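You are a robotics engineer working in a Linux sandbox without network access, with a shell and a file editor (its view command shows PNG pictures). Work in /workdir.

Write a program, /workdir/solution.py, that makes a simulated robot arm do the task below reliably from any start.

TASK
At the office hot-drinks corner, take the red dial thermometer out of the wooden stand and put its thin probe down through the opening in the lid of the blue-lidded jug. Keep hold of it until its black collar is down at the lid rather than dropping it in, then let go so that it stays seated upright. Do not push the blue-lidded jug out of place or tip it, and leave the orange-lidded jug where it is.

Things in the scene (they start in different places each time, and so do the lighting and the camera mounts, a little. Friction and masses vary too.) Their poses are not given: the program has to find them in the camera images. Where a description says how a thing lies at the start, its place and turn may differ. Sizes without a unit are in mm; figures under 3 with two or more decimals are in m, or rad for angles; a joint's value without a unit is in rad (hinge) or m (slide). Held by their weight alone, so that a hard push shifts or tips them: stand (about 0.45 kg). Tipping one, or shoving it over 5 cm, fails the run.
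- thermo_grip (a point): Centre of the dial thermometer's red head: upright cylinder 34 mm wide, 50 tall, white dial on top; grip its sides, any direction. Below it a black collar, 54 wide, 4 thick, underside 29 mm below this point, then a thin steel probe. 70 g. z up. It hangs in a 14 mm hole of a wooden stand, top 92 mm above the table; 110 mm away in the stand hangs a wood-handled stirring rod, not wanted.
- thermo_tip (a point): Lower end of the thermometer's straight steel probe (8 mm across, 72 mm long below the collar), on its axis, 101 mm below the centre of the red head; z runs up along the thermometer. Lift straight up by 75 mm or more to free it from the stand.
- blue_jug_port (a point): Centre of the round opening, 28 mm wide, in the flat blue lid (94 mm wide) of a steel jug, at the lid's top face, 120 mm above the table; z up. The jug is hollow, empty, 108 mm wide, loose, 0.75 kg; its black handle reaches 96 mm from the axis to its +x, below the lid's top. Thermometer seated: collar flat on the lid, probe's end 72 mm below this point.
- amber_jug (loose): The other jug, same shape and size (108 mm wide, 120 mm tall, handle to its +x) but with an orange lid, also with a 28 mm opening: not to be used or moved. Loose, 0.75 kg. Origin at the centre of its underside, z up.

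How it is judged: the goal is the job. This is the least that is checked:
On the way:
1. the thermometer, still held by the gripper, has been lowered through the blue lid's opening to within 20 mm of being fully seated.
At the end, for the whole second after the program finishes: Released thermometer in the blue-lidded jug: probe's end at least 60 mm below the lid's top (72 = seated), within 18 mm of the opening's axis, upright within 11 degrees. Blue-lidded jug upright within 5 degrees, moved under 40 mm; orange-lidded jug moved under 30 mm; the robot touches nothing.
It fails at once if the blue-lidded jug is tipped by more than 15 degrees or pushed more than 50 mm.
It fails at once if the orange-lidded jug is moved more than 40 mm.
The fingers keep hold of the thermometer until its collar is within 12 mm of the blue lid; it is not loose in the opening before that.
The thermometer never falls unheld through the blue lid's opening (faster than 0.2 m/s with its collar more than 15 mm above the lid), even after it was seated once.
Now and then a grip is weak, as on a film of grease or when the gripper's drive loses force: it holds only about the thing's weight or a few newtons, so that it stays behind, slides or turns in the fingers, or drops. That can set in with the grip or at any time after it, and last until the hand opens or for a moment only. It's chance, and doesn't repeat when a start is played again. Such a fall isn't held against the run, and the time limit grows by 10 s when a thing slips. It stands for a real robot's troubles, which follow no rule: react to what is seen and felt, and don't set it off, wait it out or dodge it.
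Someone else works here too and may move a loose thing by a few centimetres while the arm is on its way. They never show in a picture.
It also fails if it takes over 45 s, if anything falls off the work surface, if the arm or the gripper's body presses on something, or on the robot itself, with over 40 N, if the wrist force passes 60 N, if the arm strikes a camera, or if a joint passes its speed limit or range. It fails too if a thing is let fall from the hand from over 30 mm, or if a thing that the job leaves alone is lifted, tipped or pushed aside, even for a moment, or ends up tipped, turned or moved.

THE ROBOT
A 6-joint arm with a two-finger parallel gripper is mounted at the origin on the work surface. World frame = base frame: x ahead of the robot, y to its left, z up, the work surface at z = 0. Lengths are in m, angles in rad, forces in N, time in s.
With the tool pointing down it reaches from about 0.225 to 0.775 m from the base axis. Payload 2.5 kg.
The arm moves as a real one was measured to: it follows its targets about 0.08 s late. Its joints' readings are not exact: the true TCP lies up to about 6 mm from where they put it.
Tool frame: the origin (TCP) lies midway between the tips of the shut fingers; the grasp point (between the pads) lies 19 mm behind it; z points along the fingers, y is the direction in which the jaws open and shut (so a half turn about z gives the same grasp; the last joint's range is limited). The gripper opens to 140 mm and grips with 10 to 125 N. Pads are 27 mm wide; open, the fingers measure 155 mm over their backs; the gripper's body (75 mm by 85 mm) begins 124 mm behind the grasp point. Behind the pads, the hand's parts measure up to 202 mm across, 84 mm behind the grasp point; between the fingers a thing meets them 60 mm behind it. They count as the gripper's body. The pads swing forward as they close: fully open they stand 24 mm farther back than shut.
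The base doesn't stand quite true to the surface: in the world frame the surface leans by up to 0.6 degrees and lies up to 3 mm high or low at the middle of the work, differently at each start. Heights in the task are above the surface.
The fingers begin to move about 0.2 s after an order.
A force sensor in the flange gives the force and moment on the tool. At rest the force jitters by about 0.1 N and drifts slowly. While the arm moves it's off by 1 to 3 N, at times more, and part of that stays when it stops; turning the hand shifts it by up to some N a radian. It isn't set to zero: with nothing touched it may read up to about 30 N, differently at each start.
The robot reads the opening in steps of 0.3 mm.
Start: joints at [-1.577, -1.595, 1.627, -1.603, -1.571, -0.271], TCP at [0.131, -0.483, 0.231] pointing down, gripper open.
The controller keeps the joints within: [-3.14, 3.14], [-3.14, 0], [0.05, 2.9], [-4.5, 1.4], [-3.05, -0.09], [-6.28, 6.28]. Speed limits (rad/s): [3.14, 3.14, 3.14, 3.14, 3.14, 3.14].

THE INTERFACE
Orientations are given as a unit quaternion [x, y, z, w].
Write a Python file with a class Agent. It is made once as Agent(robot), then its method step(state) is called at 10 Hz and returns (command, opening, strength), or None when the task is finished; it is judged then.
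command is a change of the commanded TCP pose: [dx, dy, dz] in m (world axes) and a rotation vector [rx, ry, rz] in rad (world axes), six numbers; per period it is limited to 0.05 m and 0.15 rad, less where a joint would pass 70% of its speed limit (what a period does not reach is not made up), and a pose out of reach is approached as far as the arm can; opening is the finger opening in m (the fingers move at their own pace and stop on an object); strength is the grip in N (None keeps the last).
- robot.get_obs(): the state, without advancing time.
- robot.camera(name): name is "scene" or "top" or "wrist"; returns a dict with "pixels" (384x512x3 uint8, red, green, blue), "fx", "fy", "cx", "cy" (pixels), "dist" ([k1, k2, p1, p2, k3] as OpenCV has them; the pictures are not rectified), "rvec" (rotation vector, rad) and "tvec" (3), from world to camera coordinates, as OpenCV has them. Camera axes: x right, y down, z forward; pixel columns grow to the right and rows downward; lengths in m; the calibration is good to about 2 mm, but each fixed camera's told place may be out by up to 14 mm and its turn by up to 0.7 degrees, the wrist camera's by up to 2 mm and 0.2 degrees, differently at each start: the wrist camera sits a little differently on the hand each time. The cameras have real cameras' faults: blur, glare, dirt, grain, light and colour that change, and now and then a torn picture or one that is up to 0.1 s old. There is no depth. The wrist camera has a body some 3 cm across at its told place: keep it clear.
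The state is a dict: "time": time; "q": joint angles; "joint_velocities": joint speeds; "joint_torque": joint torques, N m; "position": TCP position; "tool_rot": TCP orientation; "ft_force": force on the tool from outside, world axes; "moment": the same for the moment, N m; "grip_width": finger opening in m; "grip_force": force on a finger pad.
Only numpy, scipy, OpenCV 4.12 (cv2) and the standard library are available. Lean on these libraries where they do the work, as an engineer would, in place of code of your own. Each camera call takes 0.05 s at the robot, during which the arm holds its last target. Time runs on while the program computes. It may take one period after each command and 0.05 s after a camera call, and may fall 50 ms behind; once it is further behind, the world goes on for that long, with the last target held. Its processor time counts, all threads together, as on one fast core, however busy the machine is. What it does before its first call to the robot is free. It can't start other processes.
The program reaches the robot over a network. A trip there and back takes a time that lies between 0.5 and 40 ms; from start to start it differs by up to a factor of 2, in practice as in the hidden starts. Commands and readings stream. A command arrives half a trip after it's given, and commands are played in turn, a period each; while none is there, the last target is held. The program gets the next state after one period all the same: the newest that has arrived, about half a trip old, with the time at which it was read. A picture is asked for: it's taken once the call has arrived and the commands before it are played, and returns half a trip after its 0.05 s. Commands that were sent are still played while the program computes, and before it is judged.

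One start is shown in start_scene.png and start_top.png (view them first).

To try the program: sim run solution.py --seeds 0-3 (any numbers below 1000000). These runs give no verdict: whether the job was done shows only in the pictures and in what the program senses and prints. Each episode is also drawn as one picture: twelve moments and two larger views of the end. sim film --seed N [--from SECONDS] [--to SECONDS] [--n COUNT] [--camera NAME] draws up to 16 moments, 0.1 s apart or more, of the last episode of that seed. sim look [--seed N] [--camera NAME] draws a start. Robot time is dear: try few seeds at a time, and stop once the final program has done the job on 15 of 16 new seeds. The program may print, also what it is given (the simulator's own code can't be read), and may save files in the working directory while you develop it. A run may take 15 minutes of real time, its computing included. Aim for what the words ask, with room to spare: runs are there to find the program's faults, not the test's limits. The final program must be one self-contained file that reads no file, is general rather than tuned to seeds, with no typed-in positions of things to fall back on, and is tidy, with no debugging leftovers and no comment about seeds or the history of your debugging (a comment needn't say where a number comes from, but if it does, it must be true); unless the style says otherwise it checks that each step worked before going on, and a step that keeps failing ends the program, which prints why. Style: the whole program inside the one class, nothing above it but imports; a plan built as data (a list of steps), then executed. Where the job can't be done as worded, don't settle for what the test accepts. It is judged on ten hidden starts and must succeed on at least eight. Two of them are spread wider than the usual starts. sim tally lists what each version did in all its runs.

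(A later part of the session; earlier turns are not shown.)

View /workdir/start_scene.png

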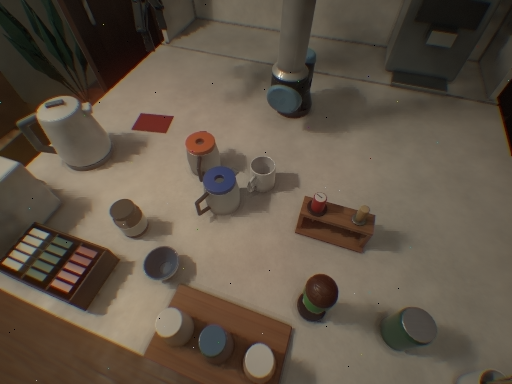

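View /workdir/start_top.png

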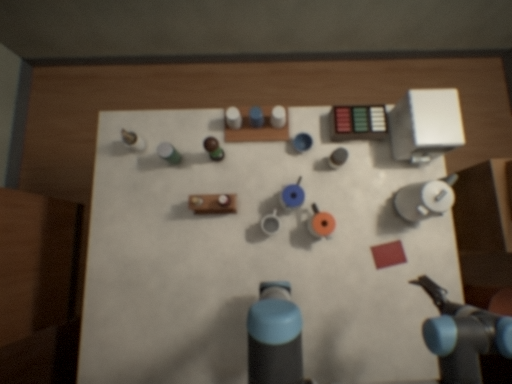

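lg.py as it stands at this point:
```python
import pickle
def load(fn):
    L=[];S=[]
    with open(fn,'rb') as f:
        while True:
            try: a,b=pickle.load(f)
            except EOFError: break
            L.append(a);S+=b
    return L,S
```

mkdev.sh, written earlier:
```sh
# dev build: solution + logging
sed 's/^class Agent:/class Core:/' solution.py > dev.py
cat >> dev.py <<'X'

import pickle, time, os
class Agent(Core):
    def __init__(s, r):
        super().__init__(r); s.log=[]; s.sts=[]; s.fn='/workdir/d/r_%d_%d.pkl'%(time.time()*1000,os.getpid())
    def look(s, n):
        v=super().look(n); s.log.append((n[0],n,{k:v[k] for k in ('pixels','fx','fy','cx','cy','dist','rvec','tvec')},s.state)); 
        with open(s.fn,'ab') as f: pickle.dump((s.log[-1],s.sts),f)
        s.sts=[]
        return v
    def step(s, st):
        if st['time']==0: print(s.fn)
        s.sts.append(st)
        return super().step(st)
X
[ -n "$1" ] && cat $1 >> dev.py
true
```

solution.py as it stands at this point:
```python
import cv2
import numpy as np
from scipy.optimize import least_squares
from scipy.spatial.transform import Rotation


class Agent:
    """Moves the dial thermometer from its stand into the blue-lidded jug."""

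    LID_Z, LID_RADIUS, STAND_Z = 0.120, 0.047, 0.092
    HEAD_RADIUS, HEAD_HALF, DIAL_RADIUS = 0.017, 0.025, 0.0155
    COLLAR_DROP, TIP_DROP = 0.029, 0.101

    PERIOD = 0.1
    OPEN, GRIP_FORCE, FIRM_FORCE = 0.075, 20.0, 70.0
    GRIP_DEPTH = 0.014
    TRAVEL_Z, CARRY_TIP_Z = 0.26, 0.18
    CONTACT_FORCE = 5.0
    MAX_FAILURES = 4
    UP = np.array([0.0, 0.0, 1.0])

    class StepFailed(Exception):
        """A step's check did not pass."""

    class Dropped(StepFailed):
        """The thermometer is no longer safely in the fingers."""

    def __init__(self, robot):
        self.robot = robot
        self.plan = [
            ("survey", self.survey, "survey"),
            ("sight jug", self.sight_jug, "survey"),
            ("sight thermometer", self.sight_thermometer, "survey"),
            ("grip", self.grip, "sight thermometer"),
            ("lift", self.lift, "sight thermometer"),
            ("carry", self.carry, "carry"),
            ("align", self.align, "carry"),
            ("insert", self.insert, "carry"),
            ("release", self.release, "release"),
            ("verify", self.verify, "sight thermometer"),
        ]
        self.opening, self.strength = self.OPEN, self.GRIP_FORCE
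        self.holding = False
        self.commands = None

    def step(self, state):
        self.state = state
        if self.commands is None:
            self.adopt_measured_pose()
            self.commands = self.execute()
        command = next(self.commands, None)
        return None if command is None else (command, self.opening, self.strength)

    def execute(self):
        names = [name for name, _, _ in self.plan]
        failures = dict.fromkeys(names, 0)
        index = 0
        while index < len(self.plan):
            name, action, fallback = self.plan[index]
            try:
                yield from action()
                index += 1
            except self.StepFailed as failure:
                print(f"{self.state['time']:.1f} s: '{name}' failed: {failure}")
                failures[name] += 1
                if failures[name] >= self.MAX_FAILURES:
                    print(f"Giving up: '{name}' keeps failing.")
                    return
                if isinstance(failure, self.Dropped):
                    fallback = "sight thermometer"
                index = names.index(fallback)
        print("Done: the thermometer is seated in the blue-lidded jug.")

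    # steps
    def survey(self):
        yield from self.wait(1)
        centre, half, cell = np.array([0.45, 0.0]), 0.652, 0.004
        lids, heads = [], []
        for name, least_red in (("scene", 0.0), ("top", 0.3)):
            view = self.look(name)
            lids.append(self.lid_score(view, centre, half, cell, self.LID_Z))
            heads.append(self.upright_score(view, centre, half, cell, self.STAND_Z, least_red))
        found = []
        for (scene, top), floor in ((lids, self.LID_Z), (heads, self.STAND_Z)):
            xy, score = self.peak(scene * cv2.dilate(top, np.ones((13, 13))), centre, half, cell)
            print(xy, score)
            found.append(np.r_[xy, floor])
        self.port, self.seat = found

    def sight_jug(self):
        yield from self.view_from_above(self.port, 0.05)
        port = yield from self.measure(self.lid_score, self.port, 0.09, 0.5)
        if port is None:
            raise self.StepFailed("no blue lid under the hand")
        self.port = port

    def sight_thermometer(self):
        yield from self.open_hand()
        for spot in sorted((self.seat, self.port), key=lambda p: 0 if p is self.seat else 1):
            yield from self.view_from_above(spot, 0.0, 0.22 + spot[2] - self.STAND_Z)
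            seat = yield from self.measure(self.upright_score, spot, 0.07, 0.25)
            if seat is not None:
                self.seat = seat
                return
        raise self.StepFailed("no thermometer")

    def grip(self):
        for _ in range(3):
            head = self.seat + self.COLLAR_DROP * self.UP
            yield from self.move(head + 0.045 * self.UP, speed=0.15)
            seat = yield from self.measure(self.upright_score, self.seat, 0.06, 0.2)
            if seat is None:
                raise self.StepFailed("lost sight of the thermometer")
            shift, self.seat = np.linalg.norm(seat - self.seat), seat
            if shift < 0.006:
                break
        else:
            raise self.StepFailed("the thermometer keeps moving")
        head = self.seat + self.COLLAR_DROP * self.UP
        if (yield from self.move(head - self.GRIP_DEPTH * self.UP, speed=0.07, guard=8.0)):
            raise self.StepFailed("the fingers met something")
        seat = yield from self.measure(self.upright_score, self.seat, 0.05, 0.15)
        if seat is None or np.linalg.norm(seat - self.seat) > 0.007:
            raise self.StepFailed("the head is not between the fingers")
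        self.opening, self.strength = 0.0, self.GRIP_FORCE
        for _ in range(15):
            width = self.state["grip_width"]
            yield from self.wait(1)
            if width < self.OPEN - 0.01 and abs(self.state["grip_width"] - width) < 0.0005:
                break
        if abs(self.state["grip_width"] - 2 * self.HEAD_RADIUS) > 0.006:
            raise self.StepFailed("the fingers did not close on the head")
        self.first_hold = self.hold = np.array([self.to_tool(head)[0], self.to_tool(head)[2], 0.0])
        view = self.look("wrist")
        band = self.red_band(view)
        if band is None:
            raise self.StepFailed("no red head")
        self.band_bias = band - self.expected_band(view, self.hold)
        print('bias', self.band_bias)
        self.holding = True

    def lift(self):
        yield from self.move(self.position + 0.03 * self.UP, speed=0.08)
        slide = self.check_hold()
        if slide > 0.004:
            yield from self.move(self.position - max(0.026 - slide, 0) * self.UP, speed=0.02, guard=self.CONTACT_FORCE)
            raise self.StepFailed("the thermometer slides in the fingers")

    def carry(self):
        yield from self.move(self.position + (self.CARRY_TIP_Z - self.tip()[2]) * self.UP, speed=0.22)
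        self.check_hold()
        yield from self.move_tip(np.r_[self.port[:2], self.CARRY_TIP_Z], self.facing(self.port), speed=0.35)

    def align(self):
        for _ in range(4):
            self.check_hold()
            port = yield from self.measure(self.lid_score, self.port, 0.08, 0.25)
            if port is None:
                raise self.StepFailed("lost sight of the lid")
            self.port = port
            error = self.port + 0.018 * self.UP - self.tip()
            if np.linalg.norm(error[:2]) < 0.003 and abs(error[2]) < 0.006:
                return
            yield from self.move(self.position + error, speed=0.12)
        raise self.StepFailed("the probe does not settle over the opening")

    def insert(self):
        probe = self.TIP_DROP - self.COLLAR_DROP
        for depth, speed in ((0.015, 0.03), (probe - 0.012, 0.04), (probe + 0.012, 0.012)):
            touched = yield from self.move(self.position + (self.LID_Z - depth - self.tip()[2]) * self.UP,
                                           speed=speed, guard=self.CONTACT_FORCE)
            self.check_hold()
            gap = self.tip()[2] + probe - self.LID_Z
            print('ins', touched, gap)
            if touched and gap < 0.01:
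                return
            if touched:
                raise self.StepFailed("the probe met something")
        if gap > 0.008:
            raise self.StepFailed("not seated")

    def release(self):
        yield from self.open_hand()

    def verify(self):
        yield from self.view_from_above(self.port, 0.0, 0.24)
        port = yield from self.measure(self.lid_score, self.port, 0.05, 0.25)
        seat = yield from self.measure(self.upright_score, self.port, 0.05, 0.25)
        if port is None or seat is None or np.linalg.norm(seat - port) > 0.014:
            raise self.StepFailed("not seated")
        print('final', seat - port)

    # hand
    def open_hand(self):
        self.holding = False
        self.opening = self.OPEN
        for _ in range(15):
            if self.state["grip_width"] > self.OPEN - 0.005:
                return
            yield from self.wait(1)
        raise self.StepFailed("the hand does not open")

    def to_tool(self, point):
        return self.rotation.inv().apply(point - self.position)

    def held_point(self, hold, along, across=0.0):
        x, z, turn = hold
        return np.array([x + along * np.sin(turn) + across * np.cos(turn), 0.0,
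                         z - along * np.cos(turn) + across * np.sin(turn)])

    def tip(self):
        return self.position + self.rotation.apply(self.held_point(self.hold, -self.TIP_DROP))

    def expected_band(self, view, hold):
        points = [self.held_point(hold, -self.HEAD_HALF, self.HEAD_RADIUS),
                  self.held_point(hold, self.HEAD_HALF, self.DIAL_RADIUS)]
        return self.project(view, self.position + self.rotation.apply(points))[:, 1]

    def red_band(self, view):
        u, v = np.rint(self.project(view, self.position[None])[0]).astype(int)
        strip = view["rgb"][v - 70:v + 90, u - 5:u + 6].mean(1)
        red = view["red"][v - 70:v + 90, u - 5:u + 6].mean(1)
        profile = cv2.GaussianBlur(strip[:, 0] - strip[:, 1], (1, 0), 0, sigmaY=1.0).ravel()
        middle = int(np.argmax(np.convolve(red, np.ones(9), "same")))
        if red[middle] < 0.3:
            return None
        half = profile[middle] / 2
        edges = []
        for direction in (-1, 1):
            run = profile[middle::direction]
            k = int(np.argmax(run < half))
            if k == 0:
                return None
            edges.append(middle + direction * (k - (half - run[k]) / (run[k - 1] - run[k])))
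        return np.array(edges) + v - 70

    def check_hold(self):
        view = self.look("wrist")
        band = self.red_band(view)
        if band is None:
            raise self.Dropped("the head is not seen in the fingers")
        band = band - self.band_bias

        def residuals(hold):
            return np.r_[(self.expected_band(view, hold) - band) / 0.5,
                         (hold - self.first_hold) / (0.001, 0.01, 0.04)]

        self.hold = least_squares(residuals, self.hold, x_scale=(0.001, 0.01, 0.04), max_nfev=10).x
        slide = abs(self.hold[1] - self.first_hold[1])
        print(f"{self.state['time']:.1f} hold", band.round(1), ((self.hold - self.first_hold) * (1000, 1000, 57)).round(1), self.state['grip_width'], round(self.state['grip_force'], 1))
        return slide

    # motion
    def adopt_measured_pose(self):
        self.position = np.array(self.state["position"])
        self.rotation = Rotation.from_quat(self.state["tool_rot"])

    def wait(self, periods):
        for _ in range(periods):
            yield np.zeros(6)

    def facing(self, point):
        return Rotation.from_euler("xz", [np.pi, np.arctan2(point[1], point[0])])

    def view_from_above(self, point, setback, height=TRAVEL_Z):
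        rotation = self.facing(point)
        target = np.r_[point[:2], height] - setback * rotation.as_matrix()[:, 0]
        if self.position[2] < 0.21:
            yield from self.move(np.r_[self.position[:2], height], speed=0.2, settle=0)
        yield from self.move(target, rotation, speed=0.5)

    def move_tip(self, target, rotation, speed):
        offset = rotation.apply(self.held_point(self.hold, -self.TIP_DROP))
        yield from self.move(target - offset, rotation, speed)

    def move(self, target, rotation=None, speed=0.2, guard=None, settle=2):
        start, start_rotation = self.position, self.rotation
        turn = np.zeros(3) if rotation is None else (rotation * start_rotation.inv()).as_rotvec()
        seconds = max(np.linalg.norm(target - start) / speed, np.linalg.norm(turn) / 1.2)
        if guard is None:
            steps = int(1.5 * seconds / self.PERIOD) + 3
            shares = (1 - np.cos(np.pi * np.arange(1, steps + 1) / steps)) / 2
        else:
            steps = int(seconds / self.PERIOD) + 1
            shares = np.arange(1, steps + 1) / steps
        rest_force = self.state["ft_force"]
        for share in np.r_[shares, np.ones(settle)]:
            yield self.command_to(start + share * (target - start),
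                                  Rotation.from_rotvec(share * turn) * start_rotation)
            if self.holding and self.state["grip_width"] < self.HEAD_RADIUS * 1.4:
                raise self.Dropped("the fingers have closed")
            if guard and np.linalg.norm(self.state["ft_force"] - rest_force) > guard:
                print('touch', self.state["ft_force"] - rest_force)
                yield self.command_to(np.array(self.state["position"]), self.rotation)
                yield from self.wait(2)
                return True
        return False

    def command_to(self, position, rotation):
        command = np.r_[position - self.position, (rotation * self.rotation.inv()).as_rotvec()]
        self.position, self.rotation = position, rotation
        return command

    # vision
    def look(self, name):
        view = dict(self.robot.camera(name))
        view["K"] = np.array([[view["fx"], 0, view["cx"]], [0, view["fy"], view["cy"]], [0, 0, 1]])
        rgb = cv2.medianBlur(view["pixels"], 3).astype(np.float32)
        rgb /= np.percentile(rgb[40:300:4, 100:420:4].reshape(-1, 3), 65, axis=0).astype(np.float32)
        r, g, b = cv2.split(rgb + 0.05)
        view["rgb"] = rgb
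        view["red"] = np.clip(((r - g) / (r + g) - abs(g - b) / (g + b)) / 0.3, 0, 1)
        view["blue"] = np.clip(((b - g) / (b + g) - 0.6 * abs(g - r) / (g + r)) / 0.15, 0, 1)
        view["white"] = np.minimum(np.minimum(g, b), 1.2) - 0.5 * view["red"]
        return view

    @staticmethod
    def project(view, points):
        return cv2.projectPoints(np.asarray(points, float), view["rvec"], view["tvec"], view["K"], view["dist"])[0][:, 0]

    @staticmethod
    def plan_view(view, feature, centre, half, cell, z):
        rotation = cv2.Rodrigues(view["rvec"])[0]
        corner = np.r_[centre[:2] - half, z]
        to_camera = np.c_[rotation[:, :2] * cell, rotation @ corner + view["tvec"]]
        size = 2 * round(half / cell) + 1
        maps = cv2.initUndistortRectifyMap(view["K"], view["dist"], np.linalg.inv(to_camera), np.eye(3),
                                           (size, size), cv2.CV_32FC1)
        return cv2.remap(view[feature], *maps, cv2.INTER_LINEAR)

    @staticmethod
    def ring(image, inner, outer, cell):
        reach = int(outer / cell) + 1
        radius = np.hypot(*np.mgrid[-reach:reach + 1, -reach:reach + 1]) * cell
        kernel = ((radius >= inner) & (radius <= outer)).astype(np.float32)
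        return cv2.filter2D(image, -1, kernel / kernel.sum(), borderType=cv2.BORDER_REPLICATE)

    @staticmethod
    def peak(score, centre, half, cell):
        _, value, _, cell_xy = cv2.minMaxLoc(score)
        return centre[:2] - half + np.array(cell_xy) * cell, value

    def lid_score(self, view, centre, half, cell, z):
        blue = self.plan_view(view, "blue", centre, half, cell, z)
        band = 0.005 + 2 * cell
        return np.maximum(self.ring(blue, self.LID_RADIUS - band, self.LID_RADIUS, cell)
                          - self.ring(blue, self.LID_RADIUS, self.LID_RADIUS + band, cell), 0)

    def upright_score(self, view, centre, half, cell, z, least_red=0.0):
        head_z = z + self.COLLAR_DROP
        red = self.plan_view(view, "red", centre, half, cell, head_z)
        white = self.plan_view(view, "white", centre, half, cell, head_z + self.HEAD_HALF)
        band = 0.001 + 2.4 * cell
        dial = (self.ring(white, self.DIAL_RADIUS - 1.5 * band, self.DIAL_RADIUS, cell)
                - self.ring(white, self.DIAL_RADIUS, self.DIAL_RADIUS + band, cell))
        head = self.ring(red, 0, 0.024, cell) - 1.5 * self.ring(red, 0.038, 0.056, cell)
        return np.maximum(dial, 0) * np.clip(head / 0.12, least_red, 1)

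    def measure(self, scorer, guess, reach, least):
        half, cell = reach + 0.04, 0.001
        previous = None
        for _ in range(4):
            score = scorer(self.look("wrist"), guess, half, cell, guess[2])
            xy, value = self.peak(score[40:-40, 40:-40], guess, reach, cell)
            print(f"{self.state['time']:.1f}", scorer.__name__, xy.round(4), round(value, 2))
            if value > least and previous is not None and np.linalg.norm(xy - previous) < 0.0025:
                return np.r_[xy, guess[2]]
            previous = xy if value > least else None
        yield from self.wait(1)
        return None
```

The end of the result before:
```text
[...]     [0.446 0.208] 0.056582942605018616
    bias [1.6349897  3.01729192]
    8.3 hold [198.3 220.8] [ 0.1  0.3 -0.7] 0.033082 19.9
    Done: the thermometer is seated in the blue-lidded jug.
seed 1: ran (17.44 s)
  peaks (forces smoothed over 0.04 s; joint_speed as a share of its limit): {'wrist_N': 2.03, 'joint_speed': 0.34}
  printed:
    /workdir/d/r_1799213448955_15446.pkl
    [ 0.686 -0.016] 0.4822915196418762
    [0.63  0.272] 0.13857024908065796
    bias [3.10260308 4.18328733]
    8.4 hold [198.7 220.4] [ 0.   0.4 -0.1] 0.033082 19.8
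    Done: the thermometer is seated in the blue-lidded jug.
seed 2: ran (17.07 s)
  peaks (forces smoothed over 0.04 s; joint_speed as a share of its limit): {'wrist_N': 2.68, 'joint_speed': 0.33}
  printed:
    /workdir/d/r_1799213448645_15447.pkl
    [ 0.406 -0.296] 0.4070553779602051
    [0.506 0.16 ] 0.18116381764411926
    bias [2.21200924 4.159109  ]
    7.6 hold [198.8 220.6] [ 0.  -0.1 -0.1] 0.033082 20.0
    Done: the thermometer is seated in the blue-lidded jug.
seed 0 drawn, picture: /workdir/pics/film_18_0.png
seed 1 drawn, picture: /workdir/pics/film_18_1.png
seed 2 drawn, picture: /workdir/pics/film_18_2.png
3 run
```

```bash
cd /workdir; python3 - <<'E'
import lg,glob,cv2,numpy as np
rows=[]
for f in sorted(glob.glob('d/r_17992134489*')+glob.glob('d/r_17992134486*')):
    L=lg.load(f)[0]
    rows.append(np.hstack([L[i][2]['pixels'][...,::-1] for i in(-10,-7,-3,-2)]))
cv2.imwrite('m.png',np.vstack(rows))
E
```

View /workdir/m.png

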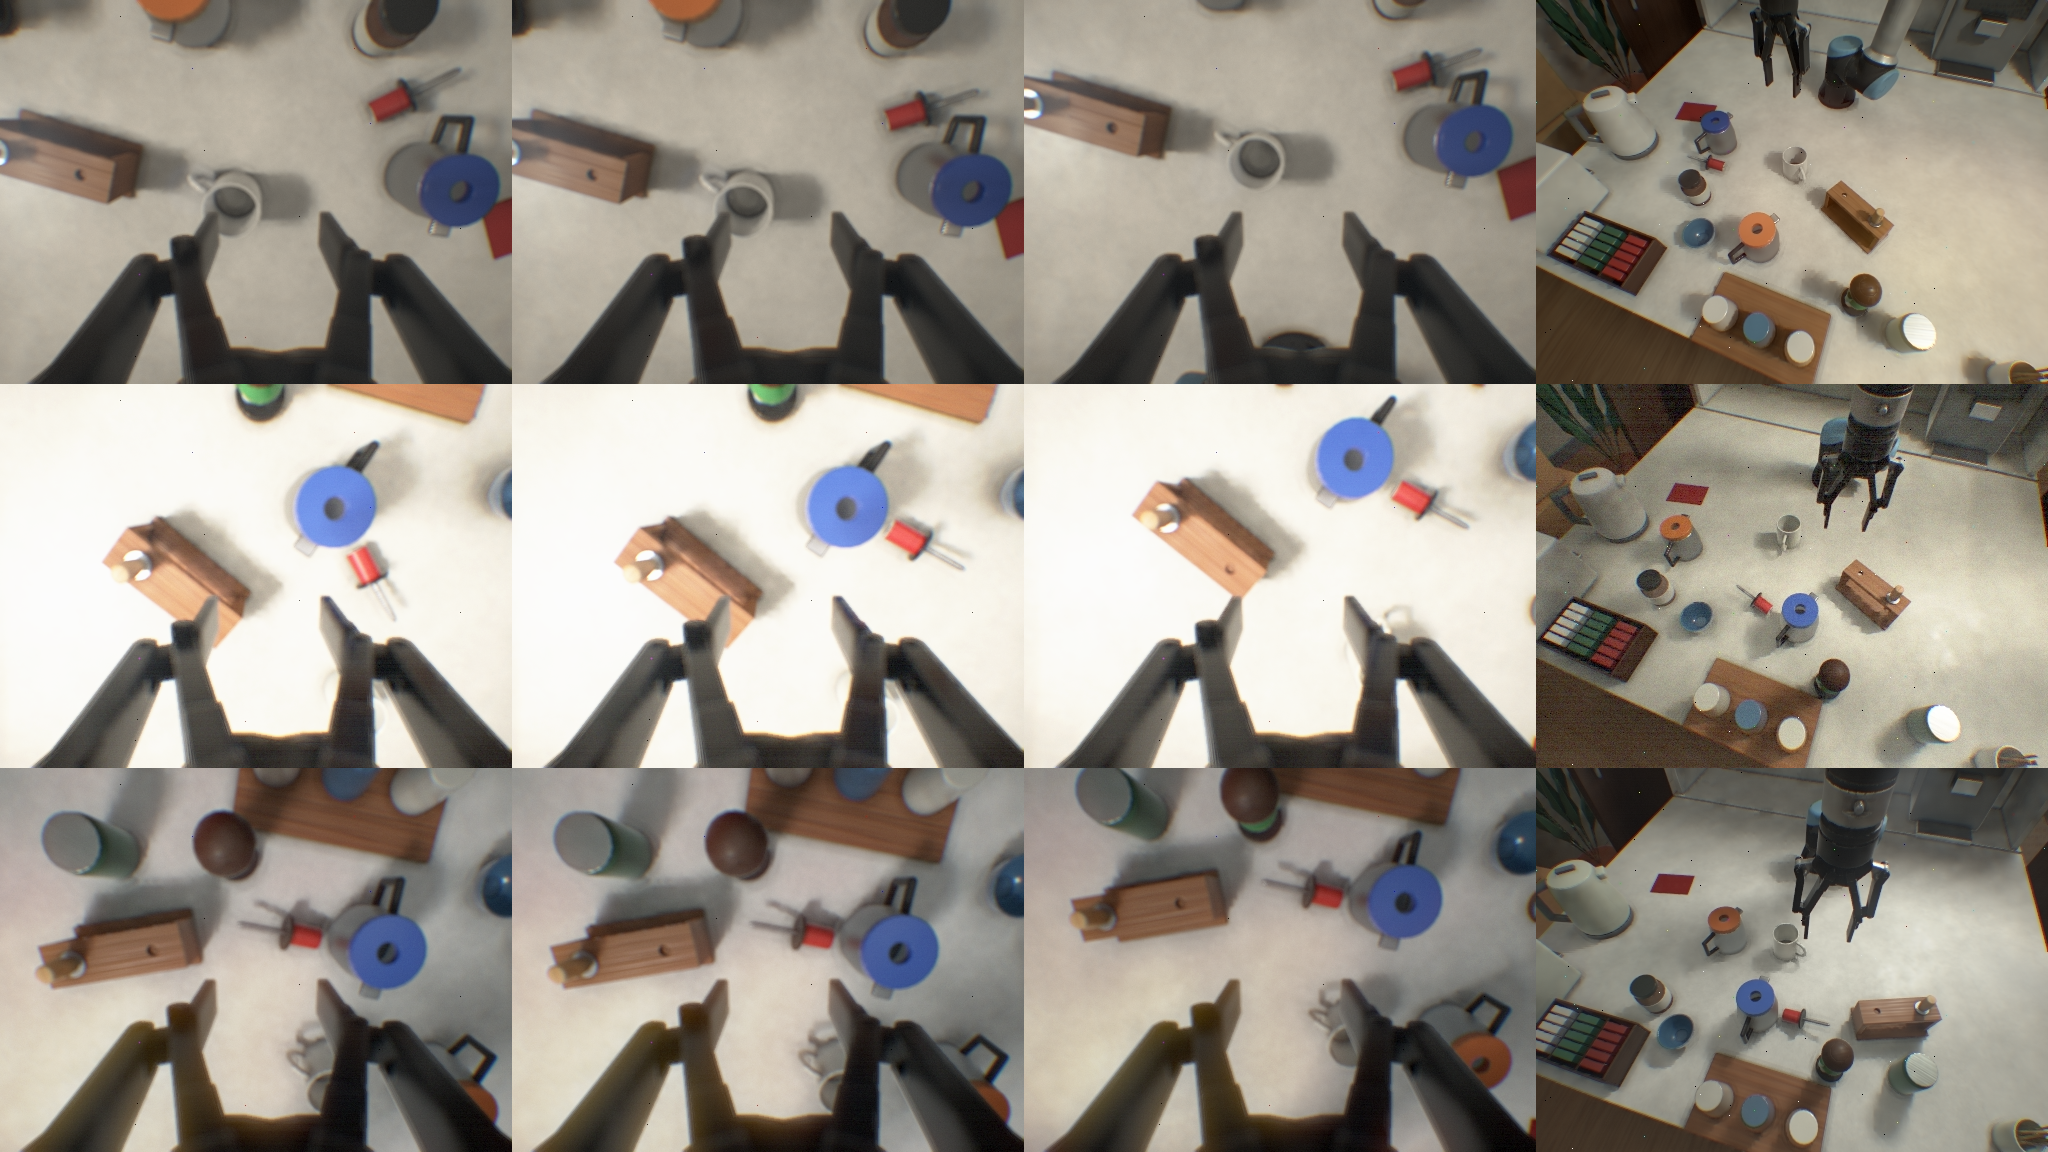

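```bash
cd /workdir; cat > summ.py <<'E'
import sys,re,lg,numpy as np
txt=open(sys.argv[1]).read()
for blk in re.split(r'(?m)^(?=seed \d+: )',txt)[1:]:
    ls=blk.splitlines(); print(ls[0],ls[1].split(':',1)[1])
    fn=re.search(r'/workdir/d/r_\S+',blk).group(0); print('   ',fn)
    for l in ls[3:]:
        m=re.search(r'hold .*\[(.*?)\]',l)
        if any(k in l for k in('failed','Giving','Done','final','Error','File','ins True','!!')) or (m and np.abs(np.array(m.group(1).split(),float)).max()>2.5): print(l)
    S=lg.load(fn)[1]
    w=[(round(s['time'],1),round(s['grip_force'],1)) for a,s in zip(S,S[1:]) if .028<s['grip_width']<.036 and .028<a['grip_width']<.036 and s['grip_force']<15]
    if w: print('    weak',w[:4],'..',w[-1],len(w))
    for k in('lid_score','upright_score'):
        v=[float(l.split()[-1]) for l in ls if k in l and l.split()[-1][0].isdigit()]
        if v: print('   ',k,min(v),max(v),end='')
    print()
E
sh mkdev.sh; sim run dev.py --seeds 4-15 > o1.txt; python3 summ.py o1.txt
```

```text
seed 4: ran (27.22 s)  {'wrist_N': 12.51, 'joint_speed': 0.34}
    /workdir/d/r_1799213533063_20648.pkl
    8.3 hold [190.2 206.8] [ 1.1 27.   0.5] 0.033637999999999994 2.8
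    8.7 s: 'lift' failed: the thermometer slides in the fingers
    ins True 0.0012175918960684873
    final [0.001 0.    0.   ]
    Done: the thermometer is seated in the blue-lidded jug.
    weak [(7.5, 2.9), (7.5, 2.8), (7.7, 2.6), (7.8, 2.4)] .. (8.9, 2.8) 15
    lid_score 0.52 0.79    upright_score 0.55 0.69
seed 5: ran (21.64 s)  {'wrist_N': 15.04, 'joint_speed': 0.34}
    /workdir/d/r_1799213532663_20649.pkl
    ins True -0.002589262891907501
    final [ 0.    -0.001  0.   ]
    Done: the thermometer is seated in the blue-lidded jug.
    lid_score 0.56 0.81    upright_score 0.33 0.71
seed 6: ran (26.42 s)  {'wrist_N': 23.96, 'joint_speed': 0.35}
    /workdir/d/r_1799213532650_20650.pkl
    7.8 hold [191.4 207. ] [ 0.9 25.1  1.5] 0.033637999999999994 3.6
    8.2 s: 'lift' failed: the thermometer slides in the fingers
    ins True 0.002072066108230977
    final [-0.001 -0.001  0.   ]
    Done: the thermometer is seated in the blue-lidded jug.
    weak [(6.9, 3.7), (7.0, 3.6), (7.1, 3.4), (7.2, 3.0)] .. (8.3, 3.8) 15
    lid_score 0.49 0.75    upright_score 0.28 0.51
seed 7: ran (22.27 s)  {'wrist_N': 12.55, 'joint_speed': 0.37}
    /workdir/d/r_1799213532731_20651.pkl
    ins True -0.0024850357496798287
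    final [0.002 0.    0.   ]
    Done: the thermometer is seated in the blue-lidded jug.
    lid_score 0.55 0.77    upright_score 0.65 0.73
seed 8: ran (21.81 s)  {'wrist_N': 15.22, 'joint_speed': 0.37}
    /workdir/d/r_1799213569452_24864.pkl
    ins True 0.00027269959092679485
    final [0.001 0.    0.   ]
    Done: the thermometer is seated in the blue-lidded jug.
    lid_score 0.55 0.8    upright_score 0.42 0.59
seed 9: ran (18.75 s)  {'wrist_N': 2.04, 'joint_speed': 0.34}
    /workdir/d/r_1799213572343_25228.pkl
    5.3 s: 'grip' failed: lost sight of the thermometer
    8.2 s: 'sight thermometer' failed: no thermometer
    11.8 s: 'grip' failed: lost sight of the thermometer
    14.6 s: 'grip' failed: lost sight of the thermometer
    17.4 s: 'grip' failed: lost sight of the thermometer
    Giving up: 'grip' keeps failing.
    lid_score 0.81 0.81    upright_score 0.0 0.28
seed 10: ran (20.36 s)  {'wrist_N': 16.39, 'joint_speed': 0.34}
    /workdir/d/r_1799213593494_28907.pkl
    ins True -0.000754256774004966
    final [0.002 0.002 0.   ]
    Done: the thermometer is seated in the blue-lidded jug.
    lid_score 0.52 0.81    upright_score 0.56 0.71
seed 11: ran (22.26 s)  {'wrist_N': 1.8, 'joint_speed': 0.33}
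    /workdir/d/r_1799213593717_28961.pkl
    6.4 s: 'sight thermometer' failed: no thermometer
    11.6 s: 'sight thermometer' failed: no thermometer
    15.7 s: 'sight thermometer' failed: no thermometer
    20.9 s: 'sight thermometer' failed: no thermometer
    Giving up: 'sight thermometer' keeps failing.
    lid_score 0.79 0.81    upright_score 0.0 0.2
seed 12: ran (20.67 s)  {'wrist_N': 7.21, 'joint_speed': 0.36}
    /workdir/d/r_1799213605616_31233.pkl
    8.4 hold [197.9 218.5] [0.1 3.2 0.3] 0.032804 25.6
    9.9 hold [198.  218.8] [0.1 2.9 0.2] 0.032804 25.6
    ins True 0.004485358470034964
    final [0. 0. 0.]
    Done: the thermometer is seated in the blue-lidded jug.
    weak [(8.2, 5.4)] .. (8.2, 5.4) 1
    lid_score 0.57 0.83    upright_score 0.42 0.71
seed 13: ran (23.17 s)  {'wrist_N': 20.91, 'joint_speed': 0.37}
    /workdir/d/r_1799213606582_31314.pkl
    ins True -0.0012299937181457915
    final [ 0.    -0.001  0.   ]
    Done: the thermometer is seated in the blue-lidded jug.
    lid_score 0.56 0.83    upright_score 0.53 0.74
seed 14: ran (20.38 s)  {'wrist_N': 17.42, 'joint_speed': 0.36}
    /workdir/d/r_1799213630159_2962.pkl
    ins True 0.0008940951526351937
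    final [0.001 0.    0.   ]
    Done: the thermometer is seated in the blue-lidded jug.
    lid_score 0.52 0.79    upright_score 0.59 0.73
seed 15: ran (31.82 s)  {'wrist_N': 2.74, 'joint_speed': 0.31}
    /workdir/d/r_1799213631948_3218.pkl
    10.2 s: 'carry' failed: the head is not seen in the fingers
    16.9 s: 'carry' failed: the head is not seen in the fingers
    23.7 s: 'carry' failed: the head is not seen in the fingers
    30.4 s: 'carry' failed: the head is not seen in the fingers
    Giving up: 'carry' keeps failing.
    lid_score 0.82 0.82    upright_score 0.36 0.66
```

```bash
cd /workdir; awk '/^seed 9: /,/^seed 10: /' o1.txt | head -20; awk '/^seed 11: /,/^seed 12: /' o1.txt | head -14;  awk '/^seed 15: /,/drawn/' o1.txt | head -22; python3 - <<'E'
import lg,glob,cv2,numpy as np
rows=[]
for f,idx in (('d/r_1799213572343_25228.pkl',(0,4,6,7)),('d/r_1799213593717_28961.pkl',(0,2,4,5)),('d/r_1799213631948_3218.pkl',(6,10,11,12))):
    L=lg.load(f)[0]
    rows.append(np.hstack([L[i][2]['pixels'][...,::-1] for i in idx]))
cv2.imwrite('m.png',np.vstack(rows))
E
```

View /workdir/m.png

```text
seed 9: ran (18.75 s)
  peaks (forces smoothed over 0.04 s; joint_speed as a share of its limit): {'wrist_N': 2.04, 'joint_speed': 0.34}
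  printed:
    /workdir/d/r_1799213572343_25228.pkl
    [ 0.682 -0.048] 0.47548630833625793
    [0.63  0.088] 0.17310646176338196
    2.6 lid_score [ 0.69  -0.058] 0.81
    2.6 lid_score [ 0.69  -0.058] 0.81
    3.7 upright_score [0.641 0.083] 0.26
    3.7 upright_score [0.641 0.083] 0.28
    4.9 upright_score [0.64  0.083] 0.11
    4.9 upright_score [0.64  0.083] 0.1
    4.9 upright_score [0.64  0.083] 0.11
    4.9 upright_score [0.64  0.083] 0.12
    5.3 s: 'grip' failed: lost sight of the thermometer
    6.5 upright_score [0.641 0.083] 0.27
    6.5 upright_score [0.641 0.083] 0.24
    6.5 upright_score [0.641 0.083] 0.23
    6.5 upright_score [0.641 0.083] 0.27
    7.8 upright_score [0.692 0.012] 0.0
seed 11: ran (22.26 s)
  peaks (forces smoothed over 0.04 s; joint_speed as a share of its limit): {'wrist_N': 1.8, 'joint_speed': 0.33}
  printed:
    /workdir/d/r_1799213593717_28961.pkl
    [ 0.47  -0.204] 0.12158329039812088
    [0.398 0.248] 0.01383003406226635
    1.9 lid_score [ 0.472 -0.205] 0.8
    1.9 lid_score [ 0.472 -0.205] 0.79
    3.9 upright_score [0.394 0.236] 0.17
    3.9 upright_score [0.394 0.236] 0.17
    3.9 upright_score [0.394 0.236] 0.2
    3.9 upright_score [0.394 0.236] 0.17
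    6.0 upright_score [ 0.432 -0.232] 0.0
    6.0 upright_score [ 0.528 -0.162] 0.0
seed 15: ran (31.82 s)
  peaks (forces smoothed over 0.04 s; joint_speed as a share of its limit): {'wrist_N': 2.74, 'joint_speed': 0.31}
  printed:
    /workdir/d/r_1799213631948_3218.pkl
    [ 0.506 -0.208] 0.41736406087875366
    [0.538 0.432] 0.10022329539060593
    2.0 lid_score [ 0.504 -0.222] 0.82
    2.0 lid_score [ 0.504 -0.222] 0.82
    4.5 upright_score [0.541 0.44 ] 0.66
    4.5 upright_score [0.541 0.44 ] 0.66
    5.7 upright_score [0.54  0.439] 0.4
    5.7 upright_score [0.54  0.439] 0.4
    7.0 upright_score [0.54  0.438] 0.38
    7.0 upright_score [0.54  0.438] 0.38
    bias [1.38047002 2.15951184]
    8.8 hold [198.3 220.9] [ 0.1  0.4 -0.8] 0.033082 19.6
    10.2 s: 'carry' failed: the head is not seen in the fingers
    11.3 upright_score [0.54  0.441] 0.61
    11.3 upright_score [0.54  0.441] 0.61
    12.4 upright_score [0.54 0.44] 0.4
    12.4 upright_score [0.54 0.44] 0.4
    13.7 upright_score [0.54  0.439] 0.36
```

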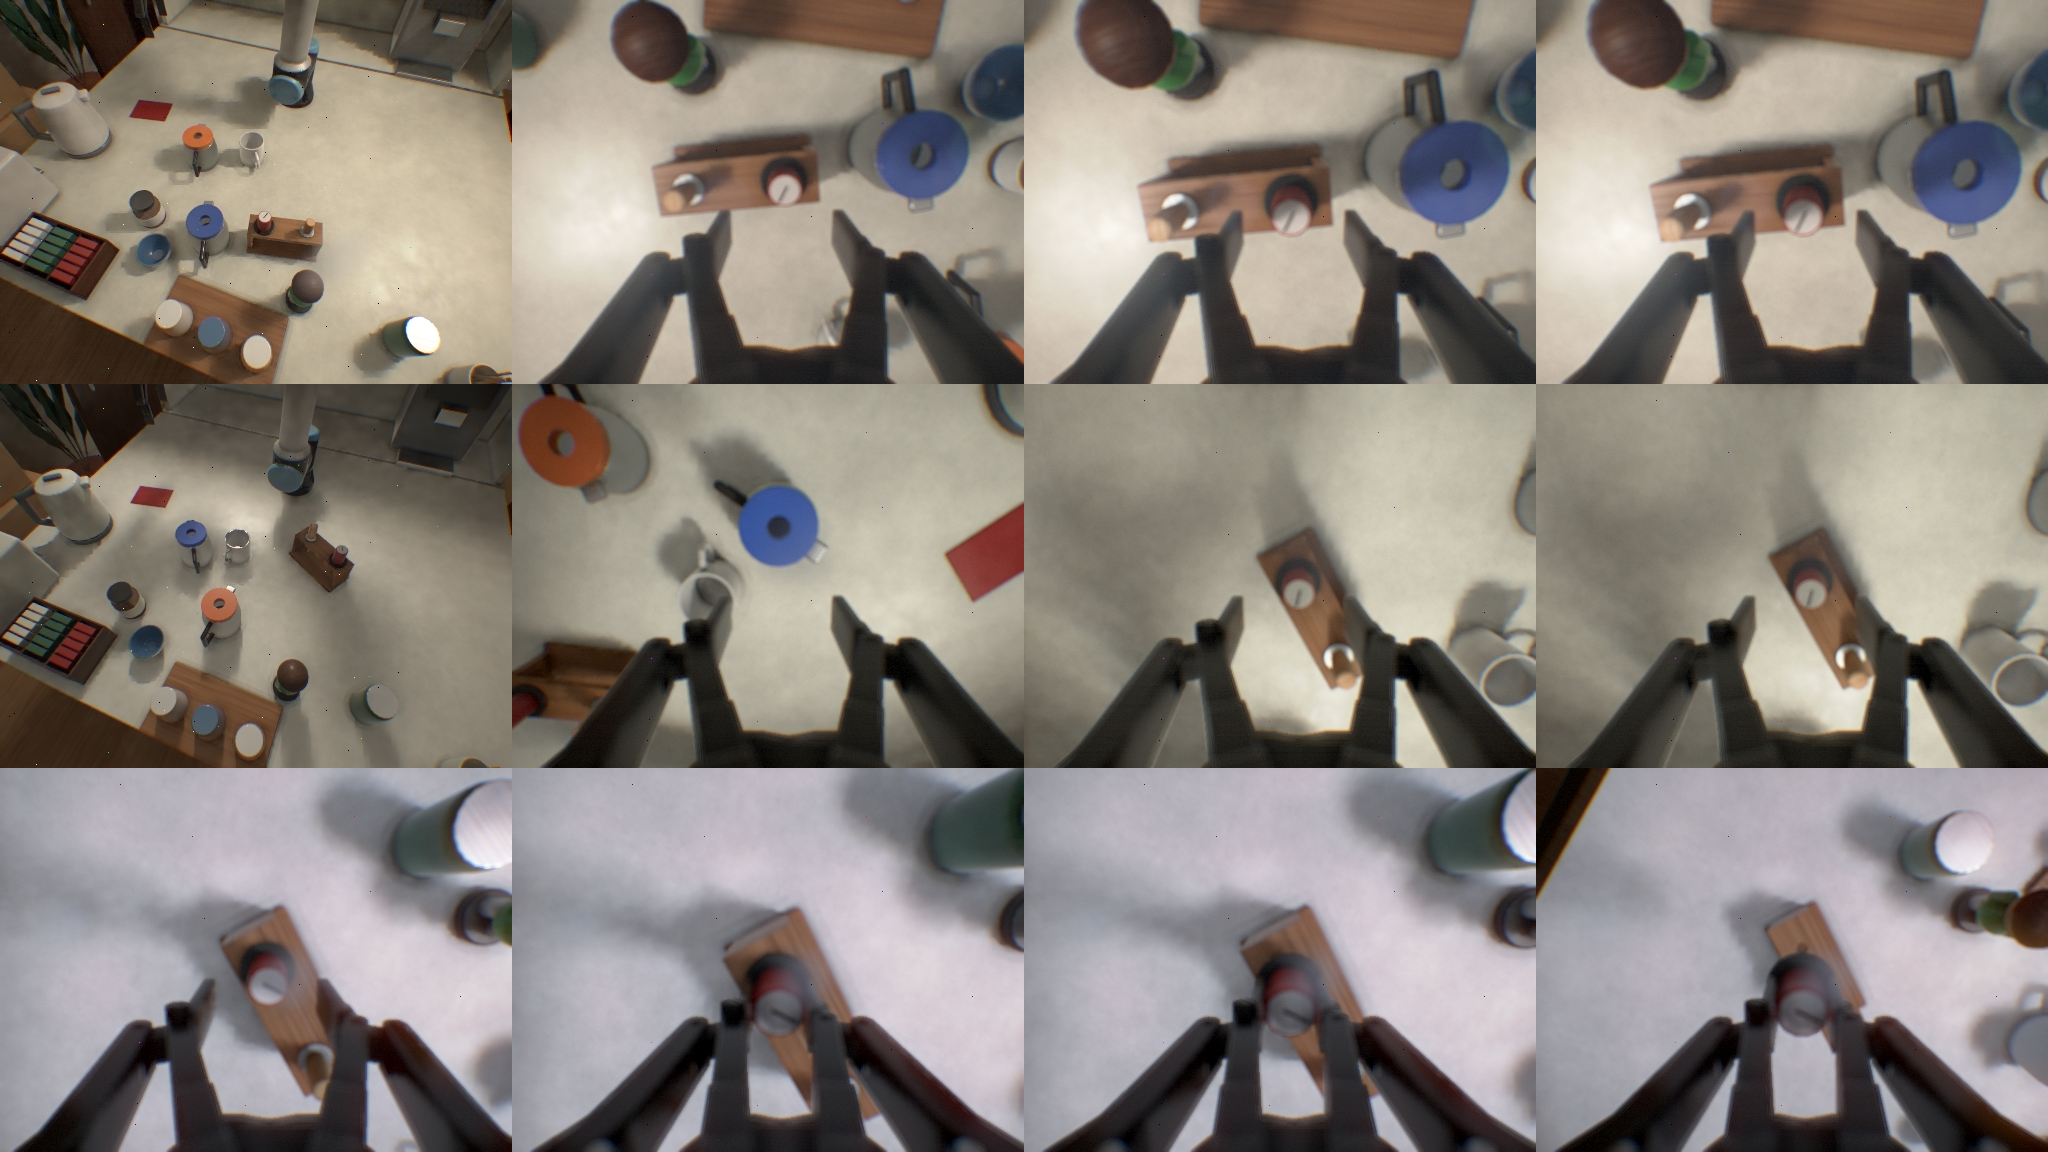

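```bash
cd /workdir; cat > an5.py <<'E'
import glob,numpy as np,cv2,lg,re,time
from solution import Agent
class Rb:
    def camera(s,n): return s.d
r=Rb();a=Agent(r)
def score(v,c,half,cell,z):
    zd=z+.054; C=-cv2.Rodrigues(v['rvec'])[0].T@v['tvec']
    n=round(.05/cell); S=4
    t=np.zeros(((2*n+1),)*2+(3,),np.uint8)
    discs=[(z+.004,.026,(40,0,255))]+[(h,.017,(60,255,255)) for h in np.linspace(z+.004,zd,12)]+[(zd,.0155,(255,0,255))]
    for h,rad,col in discs:
        k=(C[2]-zd)/(C[2]-h); o=(c[:2]-C[:2])*(k-1)/cell+n
        cv2.circle(t,tuple(np.rint(o*16).astype(int)),round((rad*k/cell-.5)*16),col,-1,cv2.LINE_AA,4)
    m=(t[...,2]>200).astype(np.float32); t=t.astype(np.float32)
    t=cv2.GaussianBlur(t,(0,0),1.2); t=t/(t[...,2:]+1)
    rgb=a.plan_view(v,'rgb',c,half+n*cell,cell,zd); R,G,B=cv2.split(rgb+.05)
    o=[]
    for f,tt in((np.log(G),t[...,0]),((R-G)/(R+G)-.5*np.maximum(G-B,0)/(G+B),t[...,1])):
        o.append(np.clip(np.nan_to_num(cv2.matchTemplate(f,np.ascontiguousarray(tt),cv2.TM_CCOEFF_NORMED,mask=m)),0,1))
    return np.sqrt(o[0]*o[1]),o
txt=open('o1.txt').read()
files=re.findall(r'/workdir/d/r_\S+',txt)+['d/r_1799213354637_6545.pkl','d/r_1799213354530_6548.pkl','d/r_1799213354476_6550.pkl']
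for f in files:
    L=lg.load(f)[0]; out=[];last=None
    for t,n,c,st in L:
        if n!='wrist' or st['grip_width']<.07 or st['position'][2]>.25 or st['time']==last: continue
        last=st['time'];r.d=c;v=a.look('wrist');z=.12 if st['position'][2]>.23 else .092
        g=st['position'];t0=time.time();s,o=score(v,g,.07,.001,z);dt=time.time()-t0
        xy,val=a.peak(s,g,.07,.001);p=cv2.minMaxLoc(s)[3];cv2.circle(s,p,15,0,-1)
        out.append('%.2f/%.2f(%.2f %.2f)[%d %d]'%(val,s.max(),o[0][p[::-1]],o[1][p[::-1]],*np.rint((xy-g[:2])*1000)))
    print(' '.join(out[:5]))
print(dt)
for f in files:
    L=lg.load(f)[0];c,h,ce=np.array([.45,0]),.652,.004
    V=[]
    for i in(0,1): r.d=L[i][2];V.append(a.look('x'))
    m=a.upright_score(V[0],c,h,ce,.092)*cv2.dilate(a.upright_score(V[1],c,h,ce,.092,.3),np.ones((13,13)))
    for k in range(3):
        xy,val=a.peak(m,c,h,ce);print(xy.round(2).tolist(),round(val,3),'ncc %.2f'%score(V[0],xy,.016,.002,.092)[0].max(),end=' | ');cv2.circle(m,cv2.minMaxLoc(m)[3],15,0,-1)
    print()
E
python3 an5.py
```

```text
0.93/0.42(0.96 0.90)[13 -1] 0.95/0.45(0.96 0.94)[0 0] 0.93/0.46(0.95 0.91)[-1 0] 0.95/0.47(0.97 0.92)[0 0] 0.94/0.46(0.96 0.93)[0 0]
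0.91/0.43(0.92 0.90)[6 5] 0.90/0.45(0.87 0.93)[0 -1] 0.88/0.45(0.90 0.87)[0 0] 0.94/0.36(0.94 0.94)[1 -1]
0.83/0.49(0.87 0.79)[0 -3] 0.93/0.53(0.93 0.92)[-1 0] 0.94/0.56(0.95 0.93)[-1 0] 0.79/0.50(0.86 0.72)[0 -1] 0.93/0.54(0.93 0.92)[-1 0]
0.92/0.40(0.96 0.87)[14 -6] 0.93/0.54(0.96 0.91)[1 0] 0.94/0.46(0.95 0.92)[0 0] 0.95/0.33(0.98 0.92)[1 0]
0.92/0.53(0.93 0.90)[-12 12] 0.95/0.56(0.94 0.95)[0 0] 0.93/0.58(0.94 0.93)[-1 0] 0.95/0.39(0.95 0.95)[0 0]
0.92/0.56(0.97 0.88)[10 -4] 0.94/0.64(0.92 0.96)[-1 0] 0.95/0.57(0.96 0.93)[0 0] 0.47/0.39(0.45 0.50)[-11 -1] 0.92/0.56(0.96 0.88)[10 -4]
0.93/0.54(0.93 0.92)[3 -9] 0.93/0.55(0.92 0.94)[0 0] 0.92/0.57(0.93 0.91)[0 0] 0.94/0.49(0.94 0.95)[2 1]
0.96/0.45(0.97 0.94)[-4 -12] 0.50/0.44(0.58 0.43)[-21 -62] 0.94/0.38(0.96 0.91)[7 11] 0.45/0.45(0.41 0.49)[-12 2] 0.45/0.40(0.62 0.33)[-33 -17]
0.92/0.47(0.95 0.90)[-6 3] 0.92/0.50(0.93 0.92)[-1 0] 0.91/0.64(0.92 0.90)[0 0] 0.94/0.43(0.95 0.92)[1 0]
0.93/0.38(0.97 0.90)[8 -2] 0.93/0.45(0.95 0.92)[-1 0] 0.92/0.46(0.92 0.91)[-1 0] 0.94/0.42(0.95 0.93)[0 -1]
0.94/0.42(0.96 0.92)[6 -6] 0.95/0.50(0.96 0.94)[0 0] 0.95/0.57(0.95 0.94)[0 -1] 0.95/0.38(0.98 0.91)[1 -1]
0.90/0.38(0.92 0.89)[3 8] 0.83/0.56(0.80 0.87)[-1 0] 0.78/0.45(0.75 0.80)[-1 0] 0.88/0.42(0.89 0.86)[0 2] 0.82/0.55(0.79 0.86)[0 0]
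0.91/0.63(0.94 0.89)[19 2] 0.90/0.67(0.87 0.93)[0 -1] 0.90/0.72(0.90 0.90)[-1 0] 0.91/0.63(0.94 0.89)[2 0] 0.89/0.67(0.87 0.92)[0 -1]
0.87/0.57(0.92 0.83)[-2 5] 0.90/0.58(0.91 0.89)[0 -1] 0.93/0.62(0.93 0.93)[-1 -1] 0.94/0.45(0.93 0.94)[-1 1]
0.96/0.51(0.99 0.93)[0 1] 0.96/0.44(0.99 0.94)[0 0] 0.97/0.52(0.99 0.95)[0 0] 0.95/0.37(0.96 0.93)[2 0]
0.02655506134033203
[0.65, 0.24] 0.214 ncc 0.97 | [0.33, -0.38] 0.02 ncc 0.89 | [0.35, -0.44] 0.013 ncc 0.89 | 
[0.64, 0.27] 0.142 ncc 0.89 | [0.35, -0.39] 0.014 ncc 0.87 | [0.91, -0.32] 0.01 ncc 0.59 | 
[0.6, 0.09] 0.172 ncc 0.96 | [0.37, -0.42] 0.018 ncc 0.87 | [0.88, -0.46] 0.01 ncc 0.21 | 
[0.53, 0.44] 0.133 ncc 0.96 | [0.35, -0.41] 0.015 ncc 0.87 | [0.89, -0.31] 0.01 ncc 0.50 | 
[0.55, 0.47] 0.107 ncc 0.90 | [0.76, 0.19] 0.015 ncc 0.57 | [0.9, -0.46] 0.014 ncc 0.00 | 
[0.63, 0.09] 0.173 ncc 0.95 | [0.36, -0.4] 0.01 ncc 0.88 | [0.89, -0.44] 0.009 ncc 0.15 | 
[0.5, 0.11] 0.085 ncc 0.94 | [0.89, -0.45] 0.012 ncc 0.32 | [0.35, -0.37] 0.011 ncc 0.87 | 
[0.4, 0.25] 0.014 ncc 0.80 | [0.35, -0.42] 0.007 ncc 0.87 | [0.89, -0.46] 0.006 ncc 0.00 | 
[0.44, 0.17] 0.084 ncc 0.93 | [0.9, -0.29] 0.027 ncc 0.25 | [0.35, -0.38] 0.013 ncc 0.86 | 
[0.55, 0.41] 0.029 ncc 0.94 | [0.35, -0.38] 0.015 ncc 0.88 | [0.39, -0.44] 0.01 ncc 0.81 | 
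[0.44, 0.15] 0.139 ncc 0.92 | [0.37, -0.4] 0.016 ncc 0.86 | [0.91, -0.45] 0.01 ncc 0.00 | 
[0.54, 0.43] 0.1 ncc 0.96 | [0.36, -0.37] 0.013 ncc 0.87 | [0.86, -0.45] 0.01 ncc 0.00 | 
[0.45, 0.21] 0.057 ncc 0.92 | [0.89, -0.47] 0.013 ncc 0.33 | [0.33, -0.39] 0.012 ncc 0.87 | 
[0.63, 0.27] 0.139 ncc 0.93 | [0.91, -0.3] 0.009 ncc 0.60 | [0.85, -0.45] 0.007 ncc 0.31 | 
[0.5, 0.33] 0.041 ncc 0.90 | [0.91, -0.31] 0.017 ncc 0.54 | [0.36, -0.38] 0.013 ncc 0.87 |
```

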